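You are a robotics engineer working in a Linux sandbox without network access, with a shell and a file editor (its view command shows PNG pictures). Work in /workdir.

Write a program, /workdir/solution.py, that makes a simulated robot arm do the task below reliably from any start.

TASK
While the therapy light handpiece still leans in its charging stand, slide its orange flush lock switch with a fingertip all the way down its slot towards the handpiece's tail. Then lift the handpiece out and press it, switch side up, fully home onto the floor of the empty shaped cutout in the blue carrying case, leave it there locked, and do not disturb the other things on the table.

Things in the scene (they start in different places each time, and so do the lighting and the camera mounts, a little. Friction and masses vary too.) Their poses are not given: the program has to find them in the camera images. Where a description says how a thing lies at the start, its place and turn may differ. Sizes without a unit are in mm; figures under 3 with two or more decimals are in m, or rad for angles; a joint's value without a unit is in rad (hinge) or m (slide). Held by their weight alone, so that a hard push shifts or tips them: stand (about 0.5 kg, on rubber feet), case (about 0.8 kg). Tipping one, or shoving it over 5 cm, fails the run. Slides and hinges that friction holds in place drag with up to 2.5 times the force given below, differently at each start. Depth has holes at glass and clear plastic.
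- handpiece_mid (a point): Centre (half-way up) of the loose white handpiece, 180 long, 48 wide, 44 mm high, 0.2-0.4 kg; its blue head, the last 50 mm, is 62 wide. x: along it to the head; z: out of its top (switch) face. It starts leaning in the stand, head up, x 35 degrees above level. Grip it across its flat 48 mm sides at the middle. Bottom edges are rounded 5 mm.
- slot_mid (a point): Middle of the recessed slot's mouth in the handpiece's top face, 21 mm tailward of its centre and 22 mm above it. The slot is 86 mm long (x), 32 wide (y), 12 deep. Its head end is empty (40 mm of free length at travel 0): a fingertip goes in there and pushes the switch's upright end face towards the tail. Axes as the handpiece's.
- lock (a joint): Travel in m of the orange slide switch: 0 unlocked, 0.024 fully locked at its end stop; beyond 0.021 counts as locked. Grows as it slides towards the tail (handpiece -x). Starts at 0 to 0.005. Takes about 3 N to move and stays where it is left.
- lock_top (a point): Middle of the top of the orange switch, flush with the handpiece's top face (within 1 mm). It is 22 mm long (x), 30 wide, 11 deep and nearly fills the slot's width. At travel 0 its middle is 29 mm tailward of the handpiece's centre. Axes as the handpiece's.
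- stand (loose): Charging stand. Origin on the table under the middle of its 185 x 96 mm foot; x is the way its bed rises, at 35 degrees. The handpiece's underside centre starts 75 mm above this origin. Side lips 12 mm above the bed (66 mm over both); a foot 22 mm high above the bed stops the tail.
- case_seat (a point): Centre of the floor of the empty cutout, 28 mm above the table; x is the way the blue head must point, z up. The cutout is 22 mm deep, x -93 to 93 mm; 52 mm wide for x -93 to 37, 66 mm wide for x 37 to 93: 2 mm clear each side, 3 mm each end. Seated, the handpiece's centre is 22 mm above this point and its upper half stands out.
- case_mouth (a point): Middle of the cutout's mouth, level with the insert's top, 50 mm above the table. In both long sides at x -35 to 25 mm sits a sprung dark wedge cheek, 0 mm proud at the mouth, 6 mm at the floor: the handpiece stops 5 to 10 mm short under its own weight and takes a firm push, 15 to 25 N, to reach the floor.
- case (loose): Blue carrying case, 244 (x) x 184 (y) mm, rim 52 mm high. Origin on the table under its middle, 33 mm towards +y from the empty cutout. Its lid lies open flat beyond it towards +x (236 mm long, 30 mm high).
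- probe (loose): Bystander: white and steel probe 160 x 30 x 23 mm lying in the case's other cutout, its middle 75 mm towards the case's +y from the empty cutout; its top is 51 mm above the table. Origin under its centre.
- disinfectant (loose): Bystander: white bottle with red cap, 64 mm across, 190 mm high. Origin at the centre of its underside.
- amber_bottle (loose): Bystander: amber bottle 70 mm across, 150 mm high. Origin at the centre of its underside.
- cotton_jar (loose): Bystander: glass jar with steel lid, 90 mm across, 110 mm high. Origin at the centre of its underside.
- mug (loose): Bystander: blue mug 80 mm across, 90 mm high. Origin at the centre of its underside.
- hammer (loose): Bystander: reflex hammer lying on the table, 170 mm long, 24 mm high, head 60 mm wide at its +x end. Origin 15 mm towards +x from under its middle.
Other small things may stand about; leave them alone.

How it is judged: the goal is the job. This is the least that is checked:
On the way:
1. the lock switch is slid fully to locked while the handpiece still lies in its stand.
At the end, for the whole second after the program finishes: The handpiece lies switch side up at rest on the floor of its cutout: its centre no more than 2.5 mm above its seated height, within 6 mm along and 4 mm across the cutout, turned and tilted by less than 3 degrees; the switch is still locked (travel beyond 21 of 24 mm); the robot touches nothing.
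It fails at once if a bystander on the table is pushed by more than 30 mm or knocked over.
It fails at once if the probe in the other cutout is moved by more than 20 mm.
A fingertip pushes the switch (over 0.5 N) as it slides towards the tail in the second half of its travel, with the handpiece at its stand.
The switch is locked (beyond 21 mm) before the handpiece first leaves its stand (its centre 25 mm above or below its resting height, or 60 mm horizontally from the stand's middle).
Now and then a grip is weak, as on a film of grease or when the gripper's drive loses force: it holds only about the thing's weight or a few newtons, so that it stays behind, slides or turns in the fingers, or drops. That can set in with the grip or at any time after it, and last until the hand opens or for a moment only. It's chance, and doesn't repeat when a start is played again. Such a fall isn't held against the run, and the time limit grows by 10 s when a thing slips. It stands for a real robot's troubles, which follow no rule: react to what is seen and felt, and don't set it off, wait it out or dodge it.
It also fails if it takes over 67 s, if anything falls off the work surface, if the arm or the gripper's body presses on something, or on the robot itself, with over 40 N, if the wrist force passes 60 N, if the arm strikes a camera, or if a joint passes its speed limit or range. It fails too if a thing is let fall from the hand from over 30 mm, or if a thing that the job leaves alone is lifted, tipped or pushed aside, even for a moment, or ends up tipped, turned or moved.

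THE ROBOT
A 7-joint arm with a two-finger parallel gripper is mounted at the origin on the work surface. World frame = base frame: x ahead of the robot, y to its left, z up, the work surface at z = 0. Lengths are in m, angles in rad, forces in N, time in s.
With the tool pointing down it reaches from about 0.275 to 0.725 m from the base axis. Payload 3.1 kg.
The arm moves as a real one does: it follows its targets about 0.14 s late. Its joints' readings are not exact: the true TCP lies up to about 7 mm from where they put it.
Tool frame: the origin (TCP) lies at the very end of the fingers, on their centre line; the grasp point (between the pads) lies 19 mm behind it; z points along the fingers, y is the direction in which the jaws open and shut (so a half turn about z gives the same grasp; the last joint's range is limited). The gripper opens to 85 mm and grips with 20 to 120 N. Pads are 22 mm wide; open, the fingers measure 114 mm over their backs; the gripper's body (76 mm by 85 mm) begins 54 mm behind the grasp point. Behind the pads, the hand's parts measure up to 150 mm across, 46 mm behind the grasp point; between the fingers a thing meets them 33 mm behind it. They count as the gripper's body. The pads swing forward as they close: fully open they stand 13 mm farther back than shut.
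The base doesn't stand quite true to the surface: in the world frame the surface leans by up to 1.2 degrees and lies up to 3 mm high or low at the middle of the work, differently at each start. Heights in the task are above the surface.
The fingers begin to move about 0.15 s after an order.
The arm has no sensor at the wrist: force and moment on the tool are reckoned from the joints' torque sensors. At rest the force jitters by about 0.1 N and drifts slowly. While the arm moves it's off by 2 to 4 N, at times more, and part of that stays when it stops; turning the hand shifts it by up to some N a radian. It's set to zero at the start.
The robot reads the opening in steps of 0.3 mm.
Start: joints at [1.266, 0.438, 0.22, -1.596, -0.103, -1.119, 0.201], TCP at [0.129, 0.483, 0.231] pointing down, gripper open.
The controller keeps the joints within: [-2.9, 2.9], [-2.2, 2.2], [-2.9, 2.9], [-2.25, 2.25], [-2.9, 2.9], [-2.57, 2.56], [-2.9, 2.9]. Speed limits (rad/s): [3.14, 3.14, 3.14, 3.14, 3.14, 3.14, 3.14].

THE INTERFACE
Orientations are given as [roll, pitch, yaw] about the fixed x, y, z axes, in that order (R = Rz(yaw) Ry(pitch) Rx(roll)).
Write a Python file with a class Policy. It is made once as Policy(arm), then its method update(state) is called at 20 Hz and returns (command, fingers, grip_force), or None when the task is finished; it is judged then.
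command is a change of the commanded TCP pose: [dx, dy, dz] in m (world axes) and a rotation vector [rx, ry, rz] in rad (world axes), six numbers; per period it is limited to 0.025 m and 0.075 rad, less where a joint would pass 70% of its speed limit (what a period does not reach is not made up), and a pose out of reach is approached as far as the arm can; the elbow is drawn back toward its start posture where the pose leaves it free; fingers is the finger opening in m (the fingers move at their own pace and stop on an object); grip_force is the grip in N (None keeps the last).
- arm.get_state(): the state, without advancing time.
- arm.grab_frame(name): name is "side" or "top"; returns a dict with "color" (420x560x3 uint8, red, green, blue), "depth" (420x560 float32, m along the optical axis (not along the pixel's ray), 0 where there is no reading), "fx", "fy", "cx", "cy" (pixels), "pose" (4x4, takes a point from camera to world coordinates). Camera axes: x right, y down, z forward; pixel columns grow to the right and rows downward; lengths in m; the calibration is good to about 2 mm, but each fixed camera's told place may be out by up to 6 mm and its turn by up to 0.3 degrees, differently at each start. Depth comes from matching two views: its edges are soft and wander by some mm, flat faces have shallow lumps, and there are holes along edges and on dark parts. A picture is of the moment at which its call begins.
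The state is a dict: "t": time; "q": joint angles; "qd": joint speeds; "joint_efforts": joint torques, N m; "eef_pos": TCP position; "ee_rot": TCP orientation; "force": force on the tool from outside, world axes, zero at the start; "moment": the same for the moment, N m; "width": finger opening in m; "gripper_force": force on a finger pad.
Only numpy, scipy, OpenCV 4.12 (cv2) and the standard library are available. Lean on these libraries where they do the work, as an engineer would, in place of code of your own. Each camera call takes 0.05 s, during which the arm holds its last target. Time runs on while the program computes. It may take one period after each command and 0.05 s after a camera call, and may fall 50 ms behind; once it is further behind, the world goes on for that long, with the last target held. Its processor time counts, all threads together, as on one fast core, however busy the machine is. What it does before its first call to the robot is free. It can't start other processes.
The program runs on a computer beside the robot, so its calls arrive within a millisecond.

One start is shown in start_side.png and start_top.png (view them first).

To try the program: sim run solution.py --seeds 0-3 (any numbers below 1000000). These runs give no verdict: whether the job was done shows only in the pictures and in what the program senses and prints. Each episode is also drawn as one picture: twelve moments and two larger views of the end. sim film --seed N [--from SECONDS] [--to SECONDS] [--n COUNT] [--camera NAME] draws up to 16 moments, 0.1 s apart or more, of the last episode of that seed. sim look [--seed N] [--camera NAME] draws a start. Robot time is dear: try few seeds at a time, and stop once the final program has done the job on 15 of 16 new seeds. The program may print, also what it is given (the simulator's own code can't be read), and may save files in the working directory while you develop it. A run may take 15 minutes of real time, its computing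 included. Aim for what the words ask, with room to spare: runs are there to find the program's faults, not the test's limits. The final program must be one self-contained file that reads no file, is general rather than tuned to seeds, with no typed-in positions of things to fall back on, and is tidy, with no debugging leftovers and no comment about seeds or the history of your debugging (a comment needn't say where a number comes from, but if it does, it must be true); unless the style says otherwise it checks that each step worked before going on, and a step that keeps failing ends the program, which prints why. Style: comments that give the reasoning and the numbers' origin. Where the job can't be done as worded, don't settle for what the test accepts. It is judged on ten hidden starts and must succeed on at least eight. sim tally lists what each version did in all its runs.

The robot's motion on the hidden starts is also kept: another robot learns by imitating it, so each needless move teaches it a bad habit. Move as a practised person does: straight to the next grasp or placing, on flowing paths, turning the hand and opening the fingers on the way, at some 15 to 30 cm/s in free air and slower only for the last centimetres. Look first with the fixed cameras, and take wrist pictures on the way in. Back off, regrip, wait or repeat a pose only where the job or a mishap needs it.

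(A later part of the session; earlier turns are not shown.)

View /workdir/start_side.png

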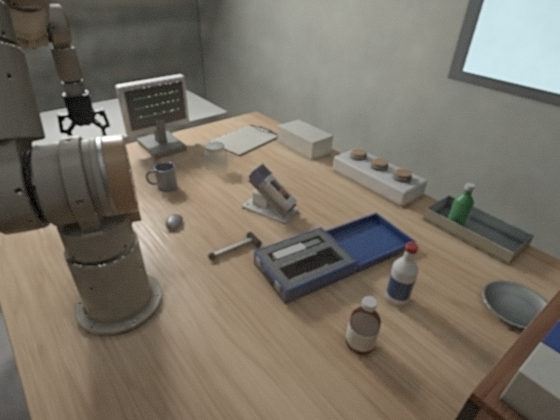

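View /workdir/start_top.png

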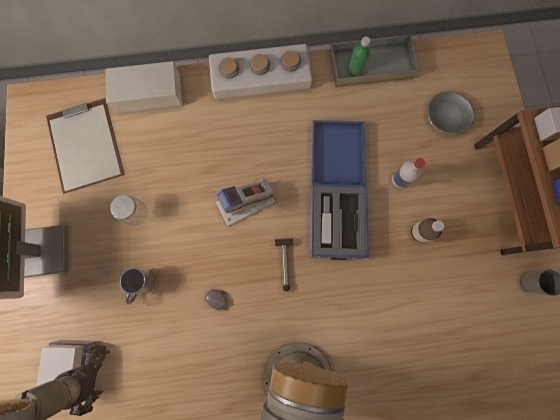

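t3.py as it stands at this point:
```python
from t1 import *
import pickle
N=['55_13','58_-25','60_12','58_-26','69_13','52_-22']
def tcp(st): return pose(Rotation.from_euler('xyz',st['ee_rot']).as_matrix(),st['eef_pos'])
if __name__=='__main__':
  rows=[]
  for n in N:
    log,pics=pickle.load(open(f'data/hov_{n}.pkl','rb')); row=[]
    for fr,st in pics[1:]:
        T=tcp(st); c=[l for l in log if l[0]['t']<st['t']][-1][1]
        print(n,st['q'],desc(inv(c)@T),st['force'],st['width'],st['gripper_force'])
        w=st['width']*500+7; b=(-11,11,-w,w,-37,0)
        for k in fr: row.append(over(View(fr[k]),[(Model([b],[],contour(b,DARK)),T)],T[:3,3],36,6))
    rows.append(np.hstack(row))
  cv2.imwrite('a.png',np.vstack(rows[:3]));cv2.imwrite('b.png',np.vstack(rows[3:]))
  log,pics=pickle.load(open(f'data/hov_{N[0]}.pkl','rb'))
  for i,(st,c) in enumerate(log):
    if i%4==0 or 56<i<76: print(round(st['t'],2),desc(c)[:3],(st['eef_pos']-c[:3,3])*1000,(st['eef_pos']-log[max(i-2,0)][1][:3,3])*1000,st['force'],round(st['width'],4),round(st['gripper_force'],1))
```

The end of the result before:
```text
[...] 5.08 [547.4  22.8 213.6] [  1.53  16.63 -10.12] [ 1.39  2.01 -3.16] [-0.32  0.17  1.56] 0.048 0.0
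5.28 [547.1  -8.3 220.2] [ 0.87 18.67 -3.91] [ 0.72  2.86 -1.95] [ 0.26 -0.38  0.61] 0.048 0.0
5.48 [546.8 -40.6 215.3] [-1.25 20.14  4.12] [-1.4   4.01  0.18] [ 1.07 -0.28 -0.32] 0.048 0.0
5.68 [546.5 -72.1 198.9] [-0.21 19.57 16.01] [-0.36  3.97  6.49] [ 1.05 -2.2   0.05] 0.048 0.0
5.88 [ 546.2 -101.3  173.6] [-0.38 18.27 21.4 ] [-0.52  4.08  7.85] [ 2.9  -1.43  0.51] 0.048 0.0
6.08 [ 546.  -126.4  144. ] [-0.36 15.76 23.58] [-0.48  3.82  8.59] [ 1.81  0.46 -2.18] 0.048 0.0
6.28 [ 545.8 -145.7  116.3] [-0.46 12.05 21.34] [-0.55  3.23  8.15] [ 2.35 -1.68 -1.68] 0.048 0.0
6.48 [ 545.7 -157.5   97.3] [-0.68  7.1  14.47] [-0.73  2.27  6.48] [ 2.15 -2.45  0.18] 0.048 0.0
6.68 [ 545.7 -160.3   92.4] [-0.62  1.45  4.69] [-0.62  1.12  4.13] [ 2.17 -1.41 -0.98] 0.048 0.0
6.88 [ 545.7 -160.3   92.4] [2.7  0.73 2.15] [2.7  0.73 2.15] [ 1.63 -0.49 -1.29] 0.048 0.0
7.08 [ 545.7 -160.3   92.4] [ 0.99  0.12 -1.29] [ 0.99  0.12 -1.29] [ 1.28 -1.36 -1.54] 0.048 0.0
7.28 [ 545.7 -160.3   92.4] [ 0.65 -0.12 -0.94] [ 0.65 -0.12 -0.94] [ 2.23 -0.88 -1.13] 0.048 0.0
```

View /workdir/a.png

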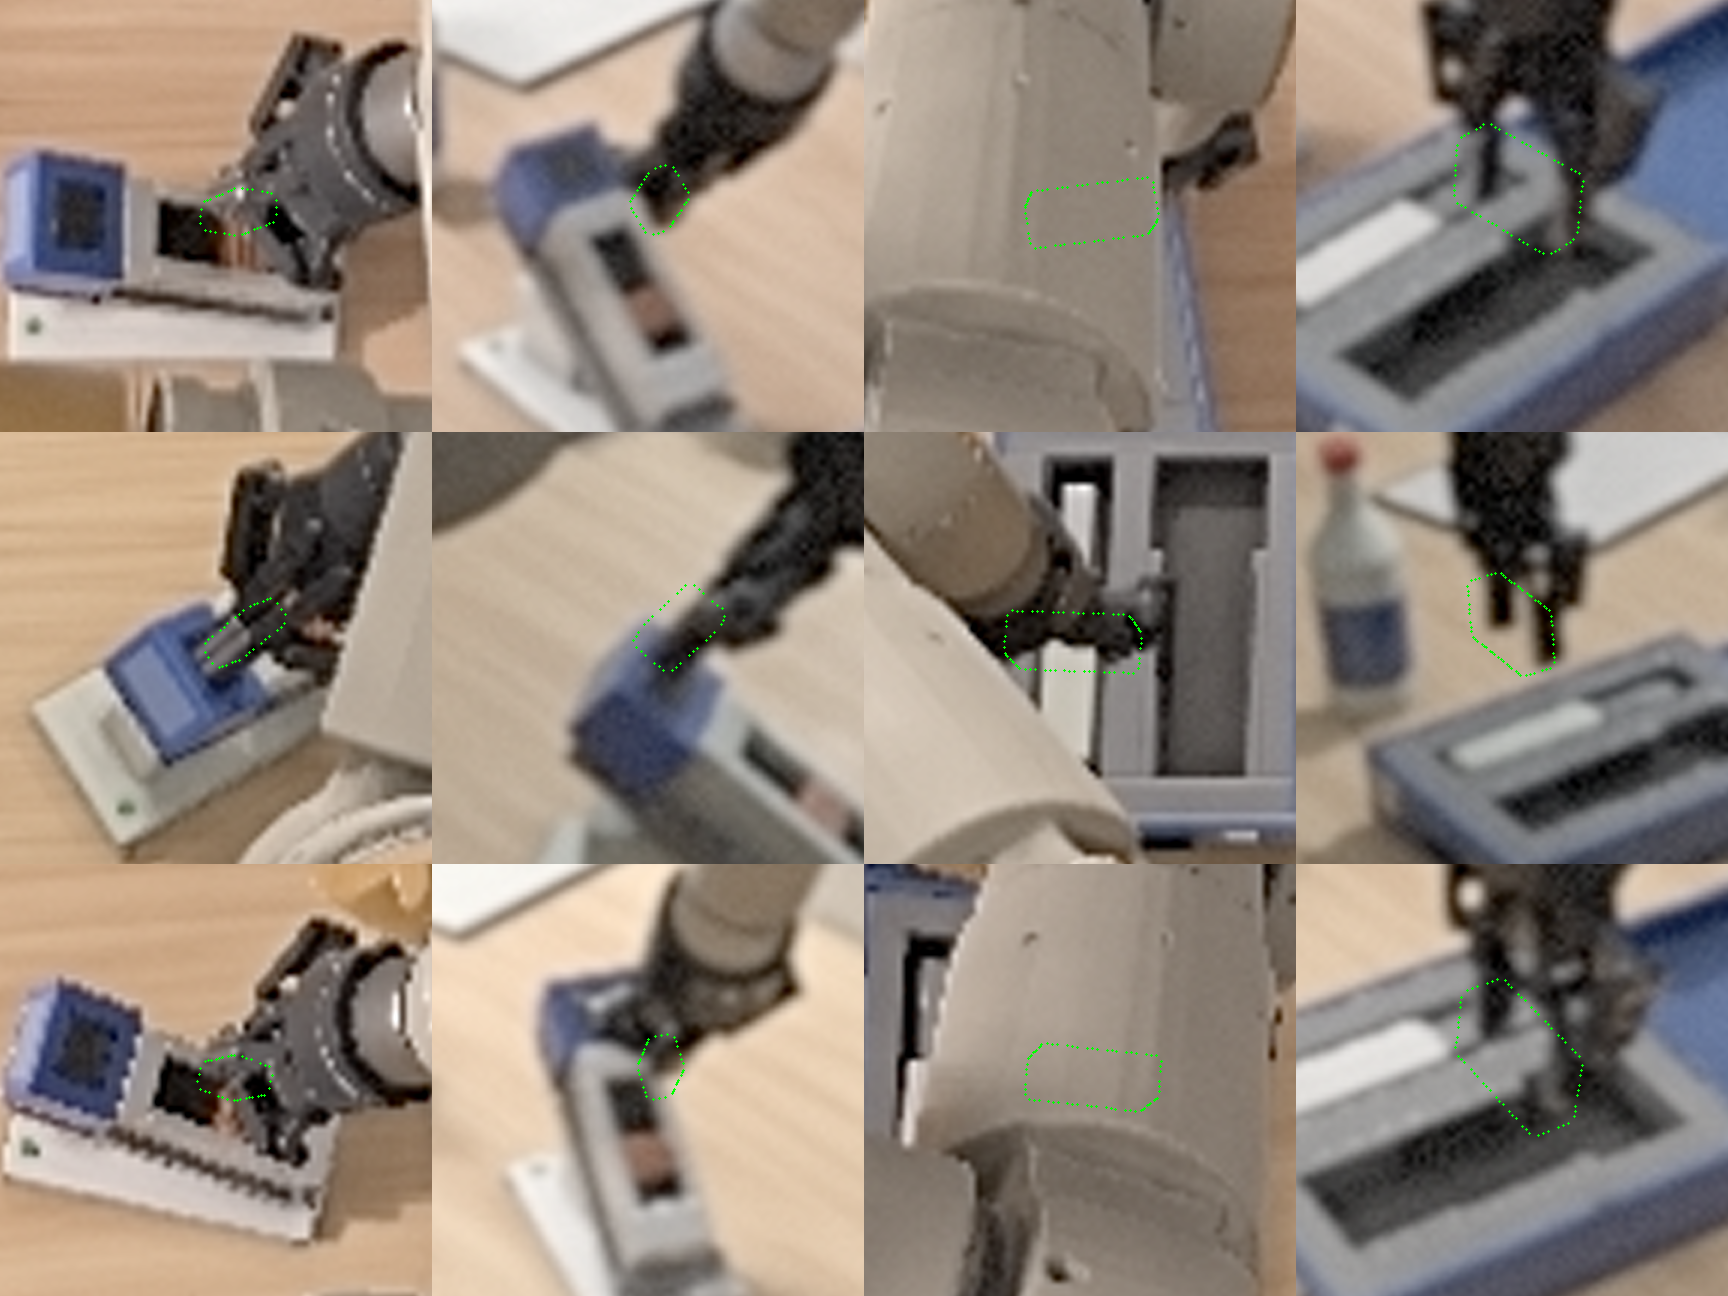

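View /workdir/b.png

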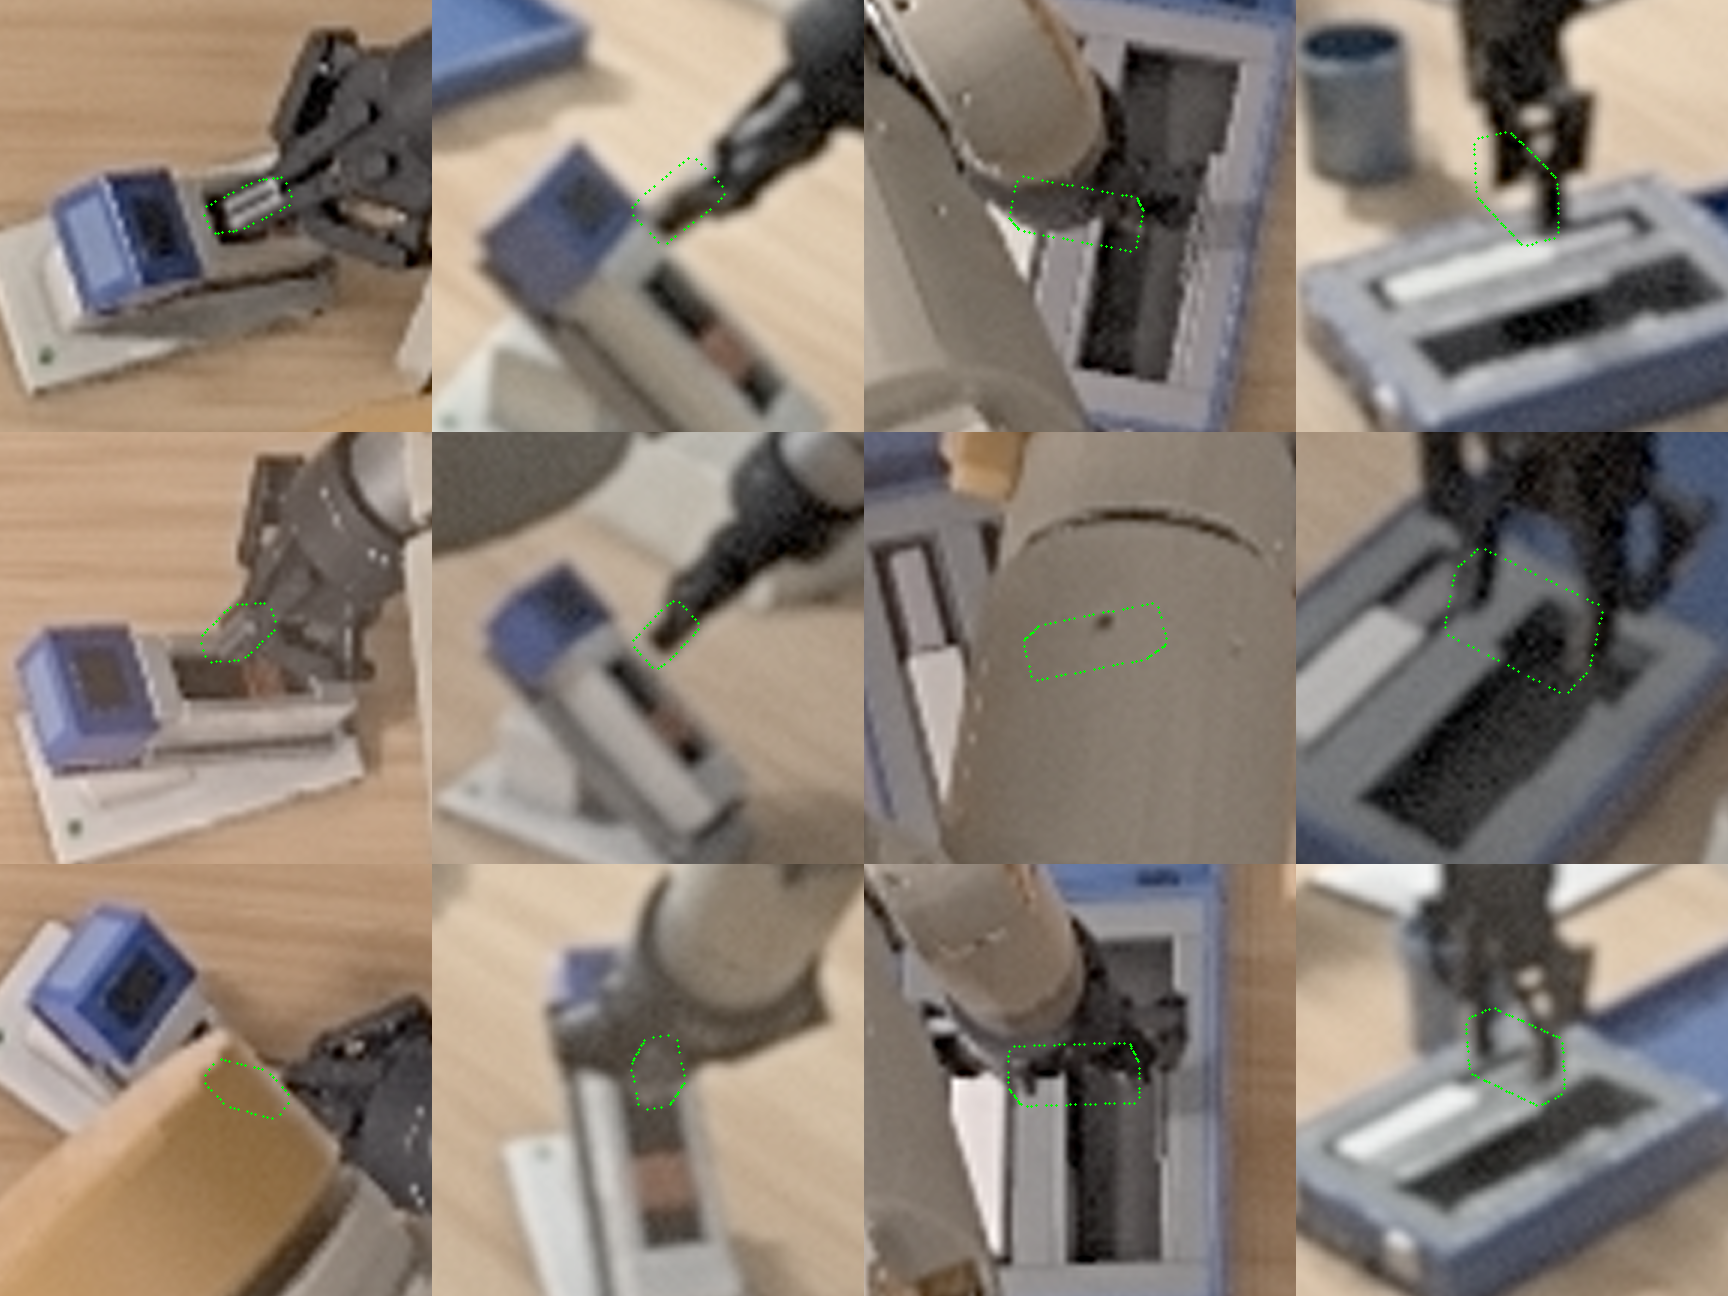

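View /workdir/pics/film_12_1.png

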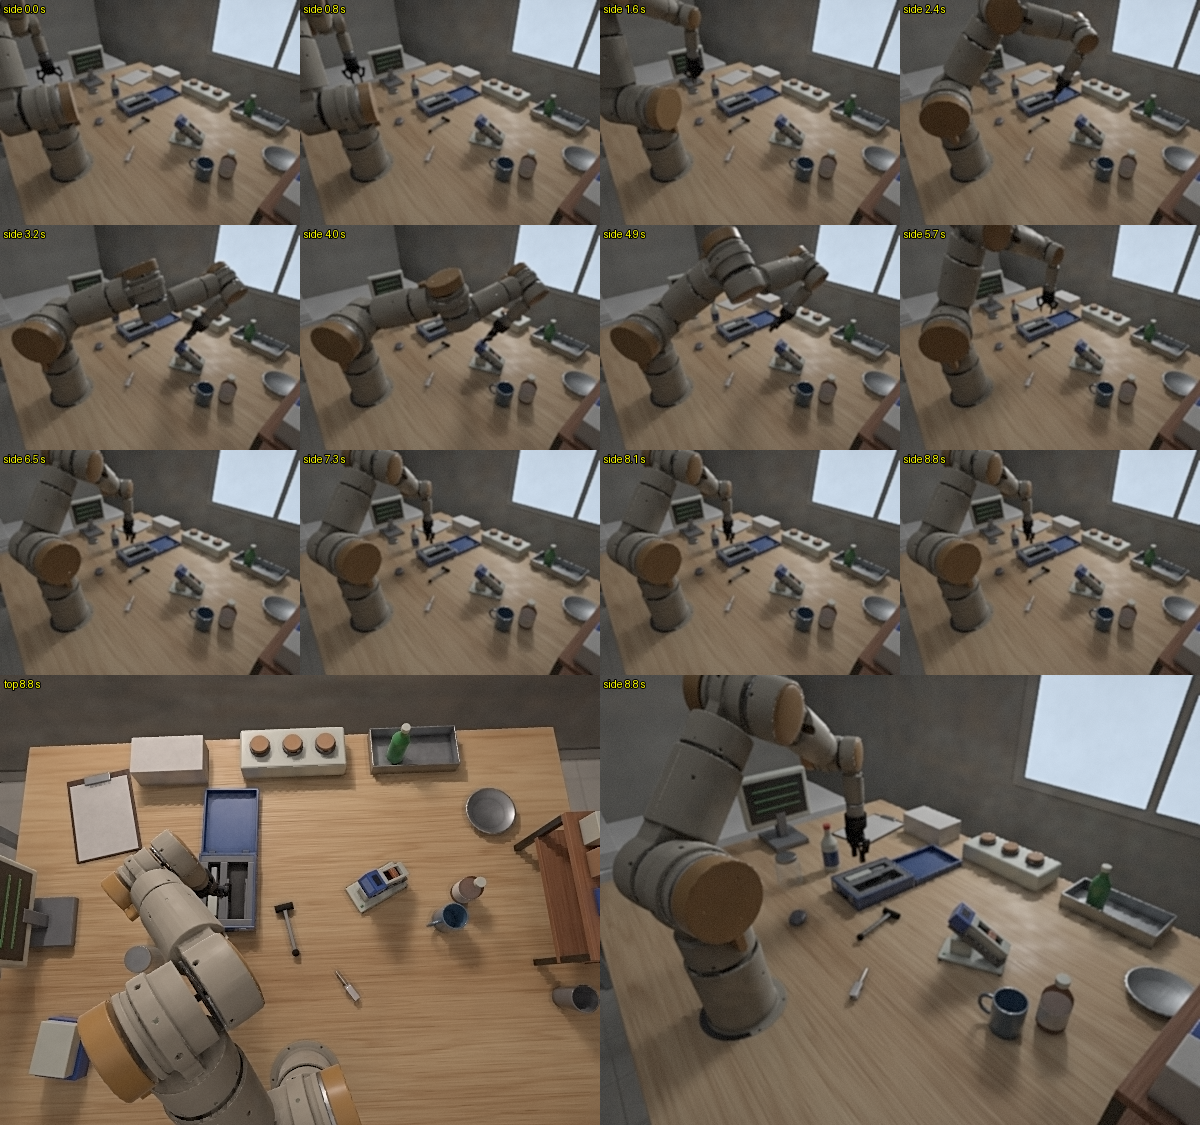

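```bash
cd /workdir; cat > t4.py <<'E'
from t3 import *
A=[];B=[];E=[]
ax=np.array([[0,0,1],[0,1,0],[0,0,1],[0,-1,0],[0,0,1],[0,-1,0],[0,0,1]])
for n in N:
    log,pics=pickle.load(open(f'data/hov_{n}.pkl','rb'))
    print(n,np.abs([l[0]['qd'] for l in log]).max(0), [round(l[0]['eef_pos'][2]-l[1][2,3],4) for l in log[:4]])
    for st,c in log[::3]:
        R=np.eye(3); Rs=[]
        for a,q in zip(ax,st['q']): R=R@Rotation.from_rotvec(a*q).as_matrix(); Rs.append(R)
        A.append(np.hstack([Rs[i] for i in (0,2,4,6)]));B.append(st['eef_pos']);E.append(R.T@tcp(st)[:3,:3])
A=np.vstack(A);B=np.hstack(B);x=np.linalg.lstsq(A,B,rcond=None)[0];print(x.reshape(-1,3)*1000,np.std(A@x-B),np.mean(E,0),np.std(E,0))
im=np.full((3*500,1700,3),255,np.uint8)
for n in N:
    log,pics=pickle.load(open(f'data/hov_{n}.pkl','rb'))
    for j,(fr,st) in enumerate(pics[1:]):
        T=tcp(st)
        for k in fr:
            p,c=View(fr[k]).cloud(); p=apply(inv(T),p)*1000; r=np.hypot(p[:,0],p[:,1]); m=(r<100)&(p[:,2]<0)&(p[:,2]>-420)
            if k=='side': im[(r[m]*4).astype(int)+500*j,(-p[m,2]*4).astype(int)]=c[m][:,::-1]
rows=[]
for n in N:
    log,pics=pickle.load(open(f'data/hov_{n}.pkl','rb')); row=[]
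    for j,k in ((1,'top'),(1,'side'),(2,'side')):
        fr,st=pics[j];T=tcp(st);v=View(fr[k]); F=frame(v.pose[:3,3]-T[:3,3],T[:3,2],T[:3,3])
        y,z=np.mgrid[-80:80:.625,0:360:.625]
        a=np.clip(255*(np.maximum(v.sample(v.color,v.project(apply(F,np.stack([y*0,y,-z],-1)*MM))[0],cv2.INTER_CUBIC),0)/220)**.7,0,255).astype(np.uint8)[...,::-1].copy()
        a[::64,::4]=(0,255,0);a[::4,::80]=(0,255,0); row.append(a)
    rows.append(np.hstack(row))
cv2.imwrite('a.png',np.vstack(rows))
E
python3 t4.py
```

View /workdir/a.png

```text
55_13 [1.01 0.51 0.29 0.34 0.58 0.18 1.44] [np.float64(0.0), np.float64(0.0001), np.float64(-0.0002), np.float64(-0.0008)]
58_-25 [1.51 1.13 2.18 2.13 1.85 1.36 2.16] [np.float64(0.0), np.float64(0.0), np.float64(-0.0001), np.float64(-0.0008)]
60_12 [1.04 0.49 0.3  0.3  0.64 0.23 1.34] [np.float64(0.0), np.float64(0.0), np.float64(-0.0002), np.float64(-0.0008)]
58_-26 [1.58 1.06 2.18 2.09 1.87 1.3  2.17] [np.float64(0.0), np.float64(0.0001), np.float64(-0.0002), np.float64(-0.0008)]
69_13 [1.02 0.81 2.13 1.64 1.85 1.14 1.39] [np.float64(0.0), np.float64(0.0), np.float64(-0.0002), np.float64(-0.0009)]
52_-22 [1.94 0.74 0.79 0.62 0.98 0.41 2.19] [np.float64(0.0), np.float64(0.0001), np.float64(-0.0002), np.float64(-0.0008)]
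[[ -0.   119.4  365.96]
 [ -0.   -99.33 416.69]
 [ -0.   -74.02 326.78]
 [ -0.    -0.   360.3 ]] 1.533763029552063e-16 [[-1. -0.  0.]
 [ 0. -1.  0.]
 [ 0.  0.  1.]] [[0. 0. 0.]
 [0. 0. 0.]
 [0. 0. 0.]]
```

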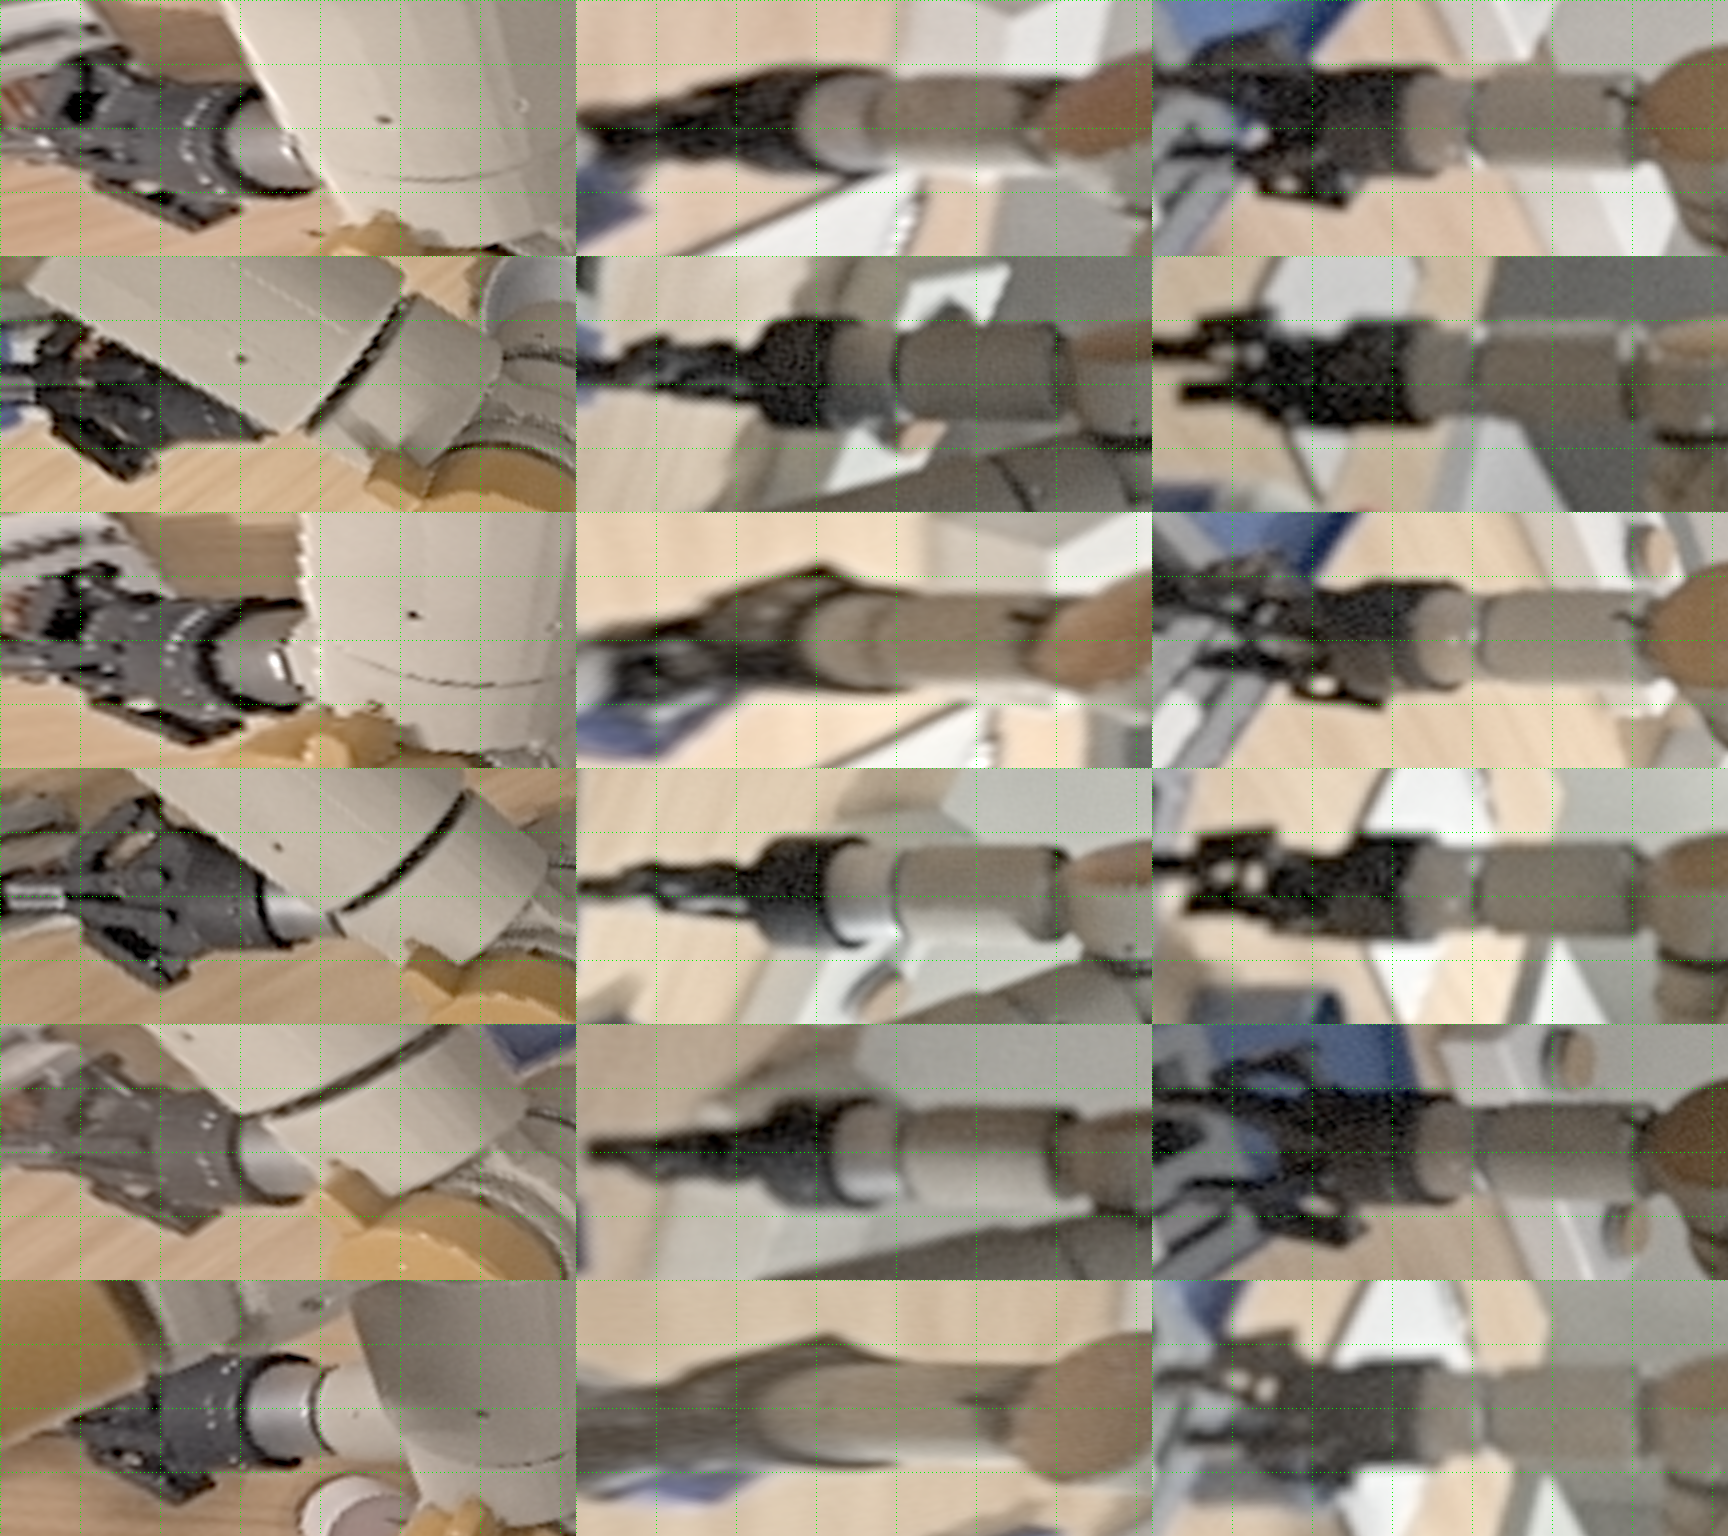

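```bash
cd /workdir; cat > t5.py <<'E'
from t3 import *
def wd(T): return np.linalg.norm(T[:3,3]-.3603*T[:3,2]-[0,0,.366])
for n in ['58_-25','69_13']:
    log,pics=pickle.load(open(f'data/hov_{n}.pkl','rb'))
    for st,c in log[28:130:3]: print(round(st['t'],2),round(wd(c),3),round(wd(tcp(st)),3),st['q'],st['force'])
for i in range(8):
    v=View(load(i)['top']); tb=find_table(v); c,h0=coarse(v,tb); h=fit(HANDPIECE,h0,[v],on_table(tb))
    print(i,[(b,*[int(1000*wd(T@turn(y=np.radians(b))@turn(np.pi))) for T in (h,c@shift(z=.022))]) for b in (0,5,10,15,20,25)])
E
python3 t5.py
cat >> per.py <<'E'

def wrist_fit(views, tcp, R1=28.5, R2=32, Z=170):
    T = tcp.copy()
    clouds = [v.cloud(apply(T, np.array([0, 0, -0.22])), 0.11)[0] for v in views]
    for gate, reach in ((14, 0), (10, 0), (8, 3), (6, 2), (6, 1.5), (6,1.5)):
        H = np.eye(3) / 0.004 ** 2; g = H @ (tcp - T)[:3, 3]; info=[]
        for v, pts in zip(views, clouds):
            q = apply(inv(T), pts); eye = apply(inv(T), v.pose[:3, 3])
            n = unit(q * [1, 1, 0]); d = np.hypot(q[:, 0], q[:, 1]) - R1 * MM
            ok = (abs(d) < gate * MM) & (abs(q[:, 2] + 0.235) < 0.05) & (n @ unit(eye * [1, 1, 0]) > 0.6)
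            terms = [((None, n[ok] @ T[:3, :3].T, d[ok], 1.0), 8 * MM, gate * MM / 2)]
            if reach:
                a0 = np.arctan2(eye[1], eye[0]); at = lambda a, r, z: np.array([r * np.cos(a0 + a), r * np.sin(a0 + a), -z])
                e1 = [(at(a, R1, 190), at(a, R1, 280), -at(a, 1, 0), UP, -UP, ANY) for a in (-1.54, 1.54)]
                e2 = [(at(a, R2, 135), at(a, R2, Z), -at(a, 1, 0), UP, -UP, DARK) for a in (-1.54, 1.54)]
                e3 = [(at(a, R1, Z), at(a + .25, R1, Z), UP, UP, -UP, DARK) for a in np.arange(-1, 1, .25)]
                terms += [(edge_terms(v, Model([(0,1,0,1,0,1)], [], e+e2[:1]*(e is e1)), T, reach), MM, reach * MM) for e in (e1,e2,e3)]
            for (P, N, r, w), sigma, scale in terms:
                w = w / (1 + (r / scale) ** 2) / sigma ** 2
                H += N.T @ (N * w[:, None]); g += N.T @ (w * r)
                if P is not None and len(r):
                    l=apply(inv(T),P); out=unit(l*[1,1,0])@T[:3,:3].T
                    info.append((len(r),round(float(np.mean(r*np.sign((N*out).sum(1))))*1000,1)))
                else: info.append((len(r),round(float(np.sum(r)/max(len(r),1))*1000,1)))
        T[:3, 3] += np.linalg.solve(H, g)
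    return T,info
E
cat > t6.py <<'E'
from t3 import *
for n in N:
    log,pics=pickle.load(open(f'data/hov_{n}.pkl','rb'))
    vs=[View(pics[0][0][k]) for k in('top','side')]; tb=[find_table(v) for v in vs]
    c0,h0=coarse(vs[0],tb[0])
    c=fit(CASE,c0,vs[:1],on_table(tb[0])); h=fit(HANDPIECE,h0,vs[:1],on_table(tb[0]))
    c2=fit(CASE,tb[1]@inv(tb[0])@c,vs[1:],on_table(tb[1])); h2=fit(HANDPIECE,c2@inv(c)@h,vs[1:],on_table(tb[1]))
    for (fr,st),a,b in zip(pics[1:],(h,c),(h2,c2)):
        T=tcp(st); d=(b-a)[:3,3]/2
        vs=[View(fr['top'][:1],shift(*d)),View(fr['side'][:1],shift(*-d))]
        for u in (vs[:1],vs[1:],vs)[a is c:3-(a is c)]:
            W,info=wrist_fit(u,T); print(n,'case' if a is c else 'hp  ',len(u),desc(inv(T)@W)[:3],(W-T)[:3,3]*1000,info)
E
python3 t6.py
```

```text
1.66 0.446 0.435 [ 0.6   0.14 -0.1  -1.83  0.27 -1.12 -1.2 ] [ 1.19  1.36 -1.26]
1.81 0.473 0.451 [ 0.38  0.21 -0.13 -1.76  0.33 -1.2  -1.51] [-0.6   2.24 -1.35]
1.96 0.511 0.479 [ 0.16  0.32 -0.12 -1.66  0.37 -1.28 -1.78] [1.35 1.47 0.35]
2.11 0.557 0.518 [-0.05  0.43 -0.07 -1.53  0.37 -1.37 -1.97] [ 2.34  0.85 -0.62]
2.26 0.607 0.564 [-0.23  0.56  0.01 -1.37  0.34 -1.47 -2.1 ] [ 2.94  3.45 -1.23]
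2.41 0.659 0.615 [-0.37  0.7   0.11 -1.19  0.28 -1.57 -2.18] [ 1.55  3.91 -1.36]
2.56 0.708 0.666 [-0.48  0.84  0.23 -0.97  0.2  -1.7  -2.22] [ 2.29  2.46 -1.05]
2.71 0.753 0.716 [-0.55  1.    0.37 -0.69  0.08 -1.87 -2.24] [ 2.07  2.55 -1.31]
2.86 0.791 0.748 [-0.58  1.14  0.59 -0.41 -0.13 -2.06 -2.24] [ 2.62  0.98 -1.96]
3.01 0.819 0.761 [-0.64  1.18  0.91 -0.35 -0.4  -2.15 -2.23] [ 0.34  2.22 -0.58]
3.16 0.835 0.771 [-0.73  1.21  1.23 -0.39 -0.66 -2.2  -2.18] [ 2.48  2.28 -1.32]
3.31 0.838 0.779 [-0.82  1.26  1.55 -0.47 -0.91 -2.26 -2.13] [ 1.58  2.11 -1.42]
3.46 0.838 0.781 [-0.86  1.29  1.69 -0.51 -1.   -2.29 -2.1 ] [ 1.02  2.25 -0.33]
3.61 0.838 0.781 [-0.87  1.29  1.7  -0.53 -1.02 -2.29 -2.09] [ 2.64  3.54 -1.66]
3.76 0.838 0.781 [-0.87  1.29  1.71 -0.53 -1.02 -2.29 -2.08] [ 2.33  3.54 -3.14]
3.91 0.838 0.781 [-0.86  1.29  1.71 -0.53 -1.02 -2.3  -2.08] [ 2.05  3.79 -2.26]
4.26 0.836 0.781 [-0.87  1.29  1.71 -0.54 -1.02 -2.3  -2.08] [ 2.86  2.81 -2.3 ]
4.41 0.825 0.778 [-0.87  1.26  1.6  -0.59 -0.89 -2.24 -2.03] [ 0.08  2.82 -3.97]
4.56 0.806 0.768 [-0.9   1.18  1.45 -0.73 -0.69 -2.12 -1.93] [ 2.06  1.71 -3.12]
4.71 0.78 0.75 [-0.92  1.08  1.32 -0.88 -0.51 -1.98 -1.8 ] [ 2.43  1.39 -3.36]
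4.86 0.749 0.726 [-0.93  0.97  1.2  -1.03 -0.36 -1.82 -1.67] [ 3.39  0.46 -0.63]
5.01 0.715 0.699 [-0.91  0.84  1.1  -1.17 -0.23 -1.67 -1.52] [ 1.55 -0.62 -1.48]
5.16 0.68 0.669 [-0.85  0.72  0.99 -1.29 -0.13 -1.53 -1.36] [0.79 0.86 0.72]
5.31 0.647 0.639 [-0.77  0.62  0.9  -1.4  -0.05 -1.4  -1.17] [ 0.68  1.09 -0.32]
5.46 0.619 0.613 [-0.65  0.54  0.8  -1.49 -0.01 -1.28 -0.94] [-0.14 -0.62 -0.26]
5.61 0.599 0.591 [-0.5   0.49  0.72 -1.55 -0.   -1.18 -0.68] [-1.66  0.47 -1.09]
5.76 0.588 0.578 [-0.34  0.47  0.64 -1.59 -0.03 -1.1  -0.4 ] [ 0.12 -1.01  0.25]
5.91 0.585 0.573 [-0.18  0.49  0.57 -1.6  -0.09 -1.05 -0.1 ] [-1.03  2.64  0.58]
6.06 0.59 0.574 [-0.03  0.54  0.51 -1.59 -0.15 -1.02  0.17] [-0.09  0.73 -0.35]
6.21 0.599 0.583 [ 0.1   0.6   0.46 -1.55 -0.2  -1.02  0.4 ] [-3.93  1.26  0.38]
6.36 0.608 0.594 [ 0.19  0.67  0.43 -1.5  -0.23 -1.02  0.59] [-3.15  1.39 -0.52]
6.51 0.614 0.604 [ 0.25  0.72  0.41 -1.45 -0.25 -1.04  0.71] [-0.2   0.49 -0.15]
6.66 0.616 0.611 [ 0.29  0.76  0.39 -1.42 -0.26 -1.05  0.78] [-1.39  2.77  0.16]
6.81 0.616 0.613 [ 0.3   0.76  0.38 -1.4  -0.26 -1.05  0.79] [-1.01  2.19  0.9 ]
1.6 0.521 0.513 [ 0.67  0.28  0.13 -1.64  0.17 -1.08 -0.81] [-2.02 -0.46  2.11]
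1.75 0.538 0.523 [ 0.52  0.32  0.13 -1.59  0.23 -1.11 -1.01] [-3.02  0.25  0.07]
1.9 0.561 0.541 [ 0.37  0.38  0.16 -1.52  0.27 -1.14 -1.19] [-2.   1.7  0.4]
2.05 0.589 0.564 [ 0.22  0.46  0.2  -1.44  0.29 -1.19 -1.35] [-2.54  2.49  0.14]
2.2 0.62 0.592 [ 0.1   0.55  0.26 -1.33  0.29 -1.25 -1.47] [-3.67 -0.19  1.17]
2.35 0.653 0.624 [-0.01  0.66  0.32 -1.21  0.27 -1.31 -1.55] [-2.6   0.26  0.66]
2.5 0.686 0.657 [-0.1   0.77  0.4  -1.07  0.23 -1.39 -1.61] [ 0.07 -1.1   1.24]
2.65 0.717 0.69 [-0.16  0.89  0.49 -0.91  0.16 -1.48 -1.65] [-1.02  0.68  2.01]
2.8 0.743 0.721 [-0.2   1.01  0.59 -0.73  0.07 -1.59 -1.67] [-2.29 -0.87  0.12]
2.95 0.763 0.748 [-0.22  1.13  0.74 -0.51 -0.08 -1.73 -1.68] [-1.32  0.27  1.43]
3.1 0.775 0.764 [-0.24  1.21  1.03 -0.35 -0.34 -1.86 -1.68] [-1.56 -0.04  1.41]
3.25 0.777 0.773 [-0.32  1.24  1.31 -0.39 -0.57 -1.9  -1.65] [-0.17  0.25  1.41]
3.4 0.777 0.775 [-0.37  1.24  1.39 -0.46 -0.64 -1.89 -1.62] [-1.01 -1.09  1.41]
3.55 0.777 0.775 [-0.39  1.24  1.42 -0.49 -0.65 -1.88 -1.61] [-0.12 -1.32  1.17]
3.7 0.777 0.775 [-0.4   1.24  1.43 -0.51 -0.66 -1.88 -1.6 ] [-1.21 -0.98  0.41]
3.85 0.777 0.775 [-0.4   1.24  1.44 -0.52 -0.66 -1.87 -1.59] [-1.52 -1.44  0.17]
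4.2 0.776 0.775 [-0.41  1.24  1.44 -0.53 -0.66 -1.87 -1.59] [-0.96 -0.99  0.36]
4.35 0.77 0.773 [-0.42  1.24  1.41 -0.56 -0.62 -1.85 -1.57] [-1.55  0.62 -0.48]
4.5 0.761 0.767 [-0.45  1.19  1.32 -0.64 -0.53 -1.79 -1.53] [-0.51 -1.4  -0.58]
4.65 0.749 0.757 [-0.48  1.12  1.22 -0.73 -0.43 -1.72 -1.47] [-2.45  0.15  1.28]
4.8 0.737 0.745 [-0.52  1.04  1.13 -0.82 -0.35 -1.65 -1.41] [-2.53  0.65  0.93]
4.95 0.724 0.733 [-0.56  0.97  1.04 -0.89 -0.28 -1.6  -1.33] [-1.71  0.66  1.65]
5.1 0.713 0.721 [-0.59  0.9   0.95 -0.95 -0.22 -1.55 -1.26] [-0.85 -0.09  0.75]
5.25 0.703 0.709 [-0.61  0.84  0.87 -1.   -0.19 -1.51 -1.17] [-0.93  0.36  2.22]
5.4 0.694 0.699 [-0.62  0.8   0.78 -1.04 -0.17 -1.47 -1.09] [-0.91  1.19  1.69]
5.55 0.687 0.69 [-0.63  0.78  0.7  -1.07 -0.17 -1.43 -0.99] [-0.22 -2.38  1.26]
5.7 0.681 0.683 [-0.63  0.77  0.63 -1.09 -0.18 -1.38 -0.9 ] [0.13 0.78 0.3 ]
5.85 0.677 0.677 [-0.63  0.78  0.56 -1.11 -0.2  -1.33 -0.81] [ 1.2  -1.18  0.11]
6.0 0.676 0.673 [-0.63  0.81  0.5  -1.12 -0.23 -1.29 -0.71] [-1.19 -0.76 -1.05]
6.15 0.676 0.671 [-0.62  0.84  0.45 -1.12 -0.26 -1.25 -0.63] [ 1.81 -0.31  1.22]
6.3 0.677 0.67 [-0.62  0.88  0.41 -1.11 -0.28 -1.21 -0.56] [ 0.32 -0.55  0.06]
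6.45 0.678 0.671 [-0.62  0.92  0.38 -1.1  -0.3  -1.19 -0.5 ] [-0.96 -3.67 -0.38]
6.6 0.679 0.673 [-0.61  0.94  0.37 -1.09 -0.31 -1.18 -0.47] [ 0.4  -2.1  -1.08]
6.75 0.679 0.674 [-0.61  0.94  0.37 -1.09 -0.32 -1.18 -0.46] [ 0.4  -1.55 -1.07]
0 [(0, 551, 571), (5, 550, 600), (10, 550, 629), (15, 551, 657), (20, 554, 685), (25, 558, 712)]
1 [(0, 810, 610), (5, 788, 639), (10, 765, 668), (15, 741, 696), (20, 717, 724), (25, 692, 751)]
2 [(0, 535, 597), (5, 541, 627), (10, 549, 656), (15, 559, 686), (20, 570, 714), (25, 583, 742)]
3 [(0, 785, 512), (5, 764, 541), (10, 743, 570), (15, 721, 598), (20, 700, 626), (25, 678, 654)]
4 [(0, 490, 529), (5, 504, 560), (10, 521, 591), (15, 540, 621), (20, 559, 650), (25, 580, 679)]
5 [(0, 613, 551), (5, 604, 579), (10, 596, 607), (15, 589, 635), (20, 583, 663), (25, 578, 690)]
6 [(0, 762, 674), (5, 753, 697), (10, 744, 721), (15, 736, 745), (20, 728, 768), (25, 722, 791)]
7 [(0, 571, 586), (5, 566, 616), (10, 562, 647), (15, 560, 676), (20, 558, 705), (25, 559, 734)]
55_13 hp   1 [-1.3  2.2 -6.6] [ 2.13 -4.95  4.62] [(60, 0.8), (1, 1.5), (1, 1.5), (8, -0.1)]
55_13 hp   1 [-2.4  4.4 -4.3] [ 4.36 -4.57  2.08] [(373, 0.1), (20, -0.0), (6, 2.1), (8, -0.4)]
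55_13 hp   2 [-2.2  4.3 -4.3] [ 4.22 -4.42  2.18] [(70, 1.7), (1, 2.6), (1, 2.6), (8, 0.1), (372, -0.0), (20, 0.0), (6, 2.2), (8, -0.4)]
55_13 case 1 [ 3.7  5.6 -6.1] [ 4.24 -5.32  6.07] [(561, 0.0), (19, 0.5), (3, 0.9), (8, -1.3)]
58_-25 hp   1 [-1.   3.2 -3. ] [ 4.04 -0.67  1.76] [(0, 0.0), (1, -0.1), (3, 0.2), (3, 0.8)]
58_-25 hp   1 [ 0.3 -3.9 -0.6] [-3.41 -1.88  0.81] [(730, -0.2), (21, 1.1), (5, 2.5), (8, -0.1)]
58_-25 hp   2 [ 0.6 -4.1 -0.6] [-3.63 -1.74  1.01] [(0, 0.0), (1, -1.6), (1, -1.8), (2, 0.9), (729, -0.2), (21, 1.4), (5, 2.4), (8, -0.2)]
58_-25 case 1 [ 3.3  0.4 -4.1] [ 3.38 -0.71  4.02] [(357, -0.2), (20, 1.5), (6, 2.7), (8, -0.9)]
60_12 hp   1 [ 4.2  4.7 -2.3] [5.07 0.43 4.35] [(119, 0.4), (4, 1.7), (3, 0.8), (8, -0.2)]
60_12 hp   1 [ 0.9  7.4 -6.3] [ 6.08 -5.16  5.63] [(306, -0.0), (18, 0.4), (5, 2.6), (8, -0.1)]
60_12 hp   2 [ 2.9  6.6 -2.9] [ 6.42 -1.47  4.08] [(114, 1.5), (3, 1.9), (3, 1.9), (8, 1.2), (309, 0.8), (16, 0.2), (3, 0.6), (8, -1.0)]
60_12 case 1 [ 7.9  0.8 -7.8] [ 7.42 -2.56  7.84] [(635, -0.1), (20, 0.9), (3, 1.8), (8, -0.9)]
58_-26 hp   1 [-1.2  3.6  1.8] [ 3.41  1.15 -2.15] [(61, -0.6), (6, -1.1), (4, 0.6), (5, 0.4)]
58_-26 hp   1 [-1.2 -3.4 -7.2] [-1.8  -5.77  5.27] [(746, -0.0), (21, 0.1), (6, 2.1), (8, -0.2)]
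58_-26 hp   2 [-0.8 -3.2 -7.6] [-1.65 -5.64  5.84] [(25, 2.2), (2, 2.7), (0, 0.0), (5, -1.3), (753, 0.2), (20, 0.0), (5, 3.0), (8, 0.1)]
58_-26 case 1 [ 5.4  1.6 -3.5] [ 5.02 -2.53  3.47] [(398, -0.1), (21, 0.4), (6, 2.1), (8, -0.3)]
69_13 hp   1 [-0.1  2.7 -7.9] [ 4.09 -3.52  6.35] [(42, 1.2), (0, 0.0), (3, 1.4), (8, -0.5)]
69_13 hp   1 [-2.1 -3.4 -6.9] [-1.32 -6.46  4.52] [(327, 0.3), (20, 0.0), (6, 2.9), (8, -0.1)]
69_13 hp   2 [-1.9 -3.3 -7.4] [-1.18 -6.58  4.96] [(40, 2.3), (0, 0.0), (0, 0.0), (7, -1.2), (333, 0.4), (20, 0.0), (6, 2.8), (8, 0.3)]
69_13 case 1 [-2.   4.8 -1. ] [-0.99 -5.11  0.99] [(674, -0.1), (17, -0.4), (1, 2.6), (7, -0.2)]
52_-22 hp   1 [ 3.   0.3 -8.8] [-1.13 -2.47  8.87] [(322, 0.3), (9, 0.5), (4, 2.8), (8, -0.1)]
52_-22 hp   1 [ -1.1  -1.  -10.6] [-4.39 -5.62  7.95] [(402, 0.1), (13, 0.3), (3, 2.5), (8, -0.4)]
52_-22 hp   2 [ 0.5 -1.1 -7.7] [-3.03 -2.94  6.59] [(323, 1.2), (8, 0.6), (3, 1.0), (8, 0.1), (397, 1.0), (10, -1.1), (3, 1.5), (8, -0.5)]
52_-22 case 1 [-1.3  1.6 -7. ] [-1.01 -1.89  6.97] [(317, 0.1), (20, -0.3), (6, 1.9), (8, -0.6)]
```

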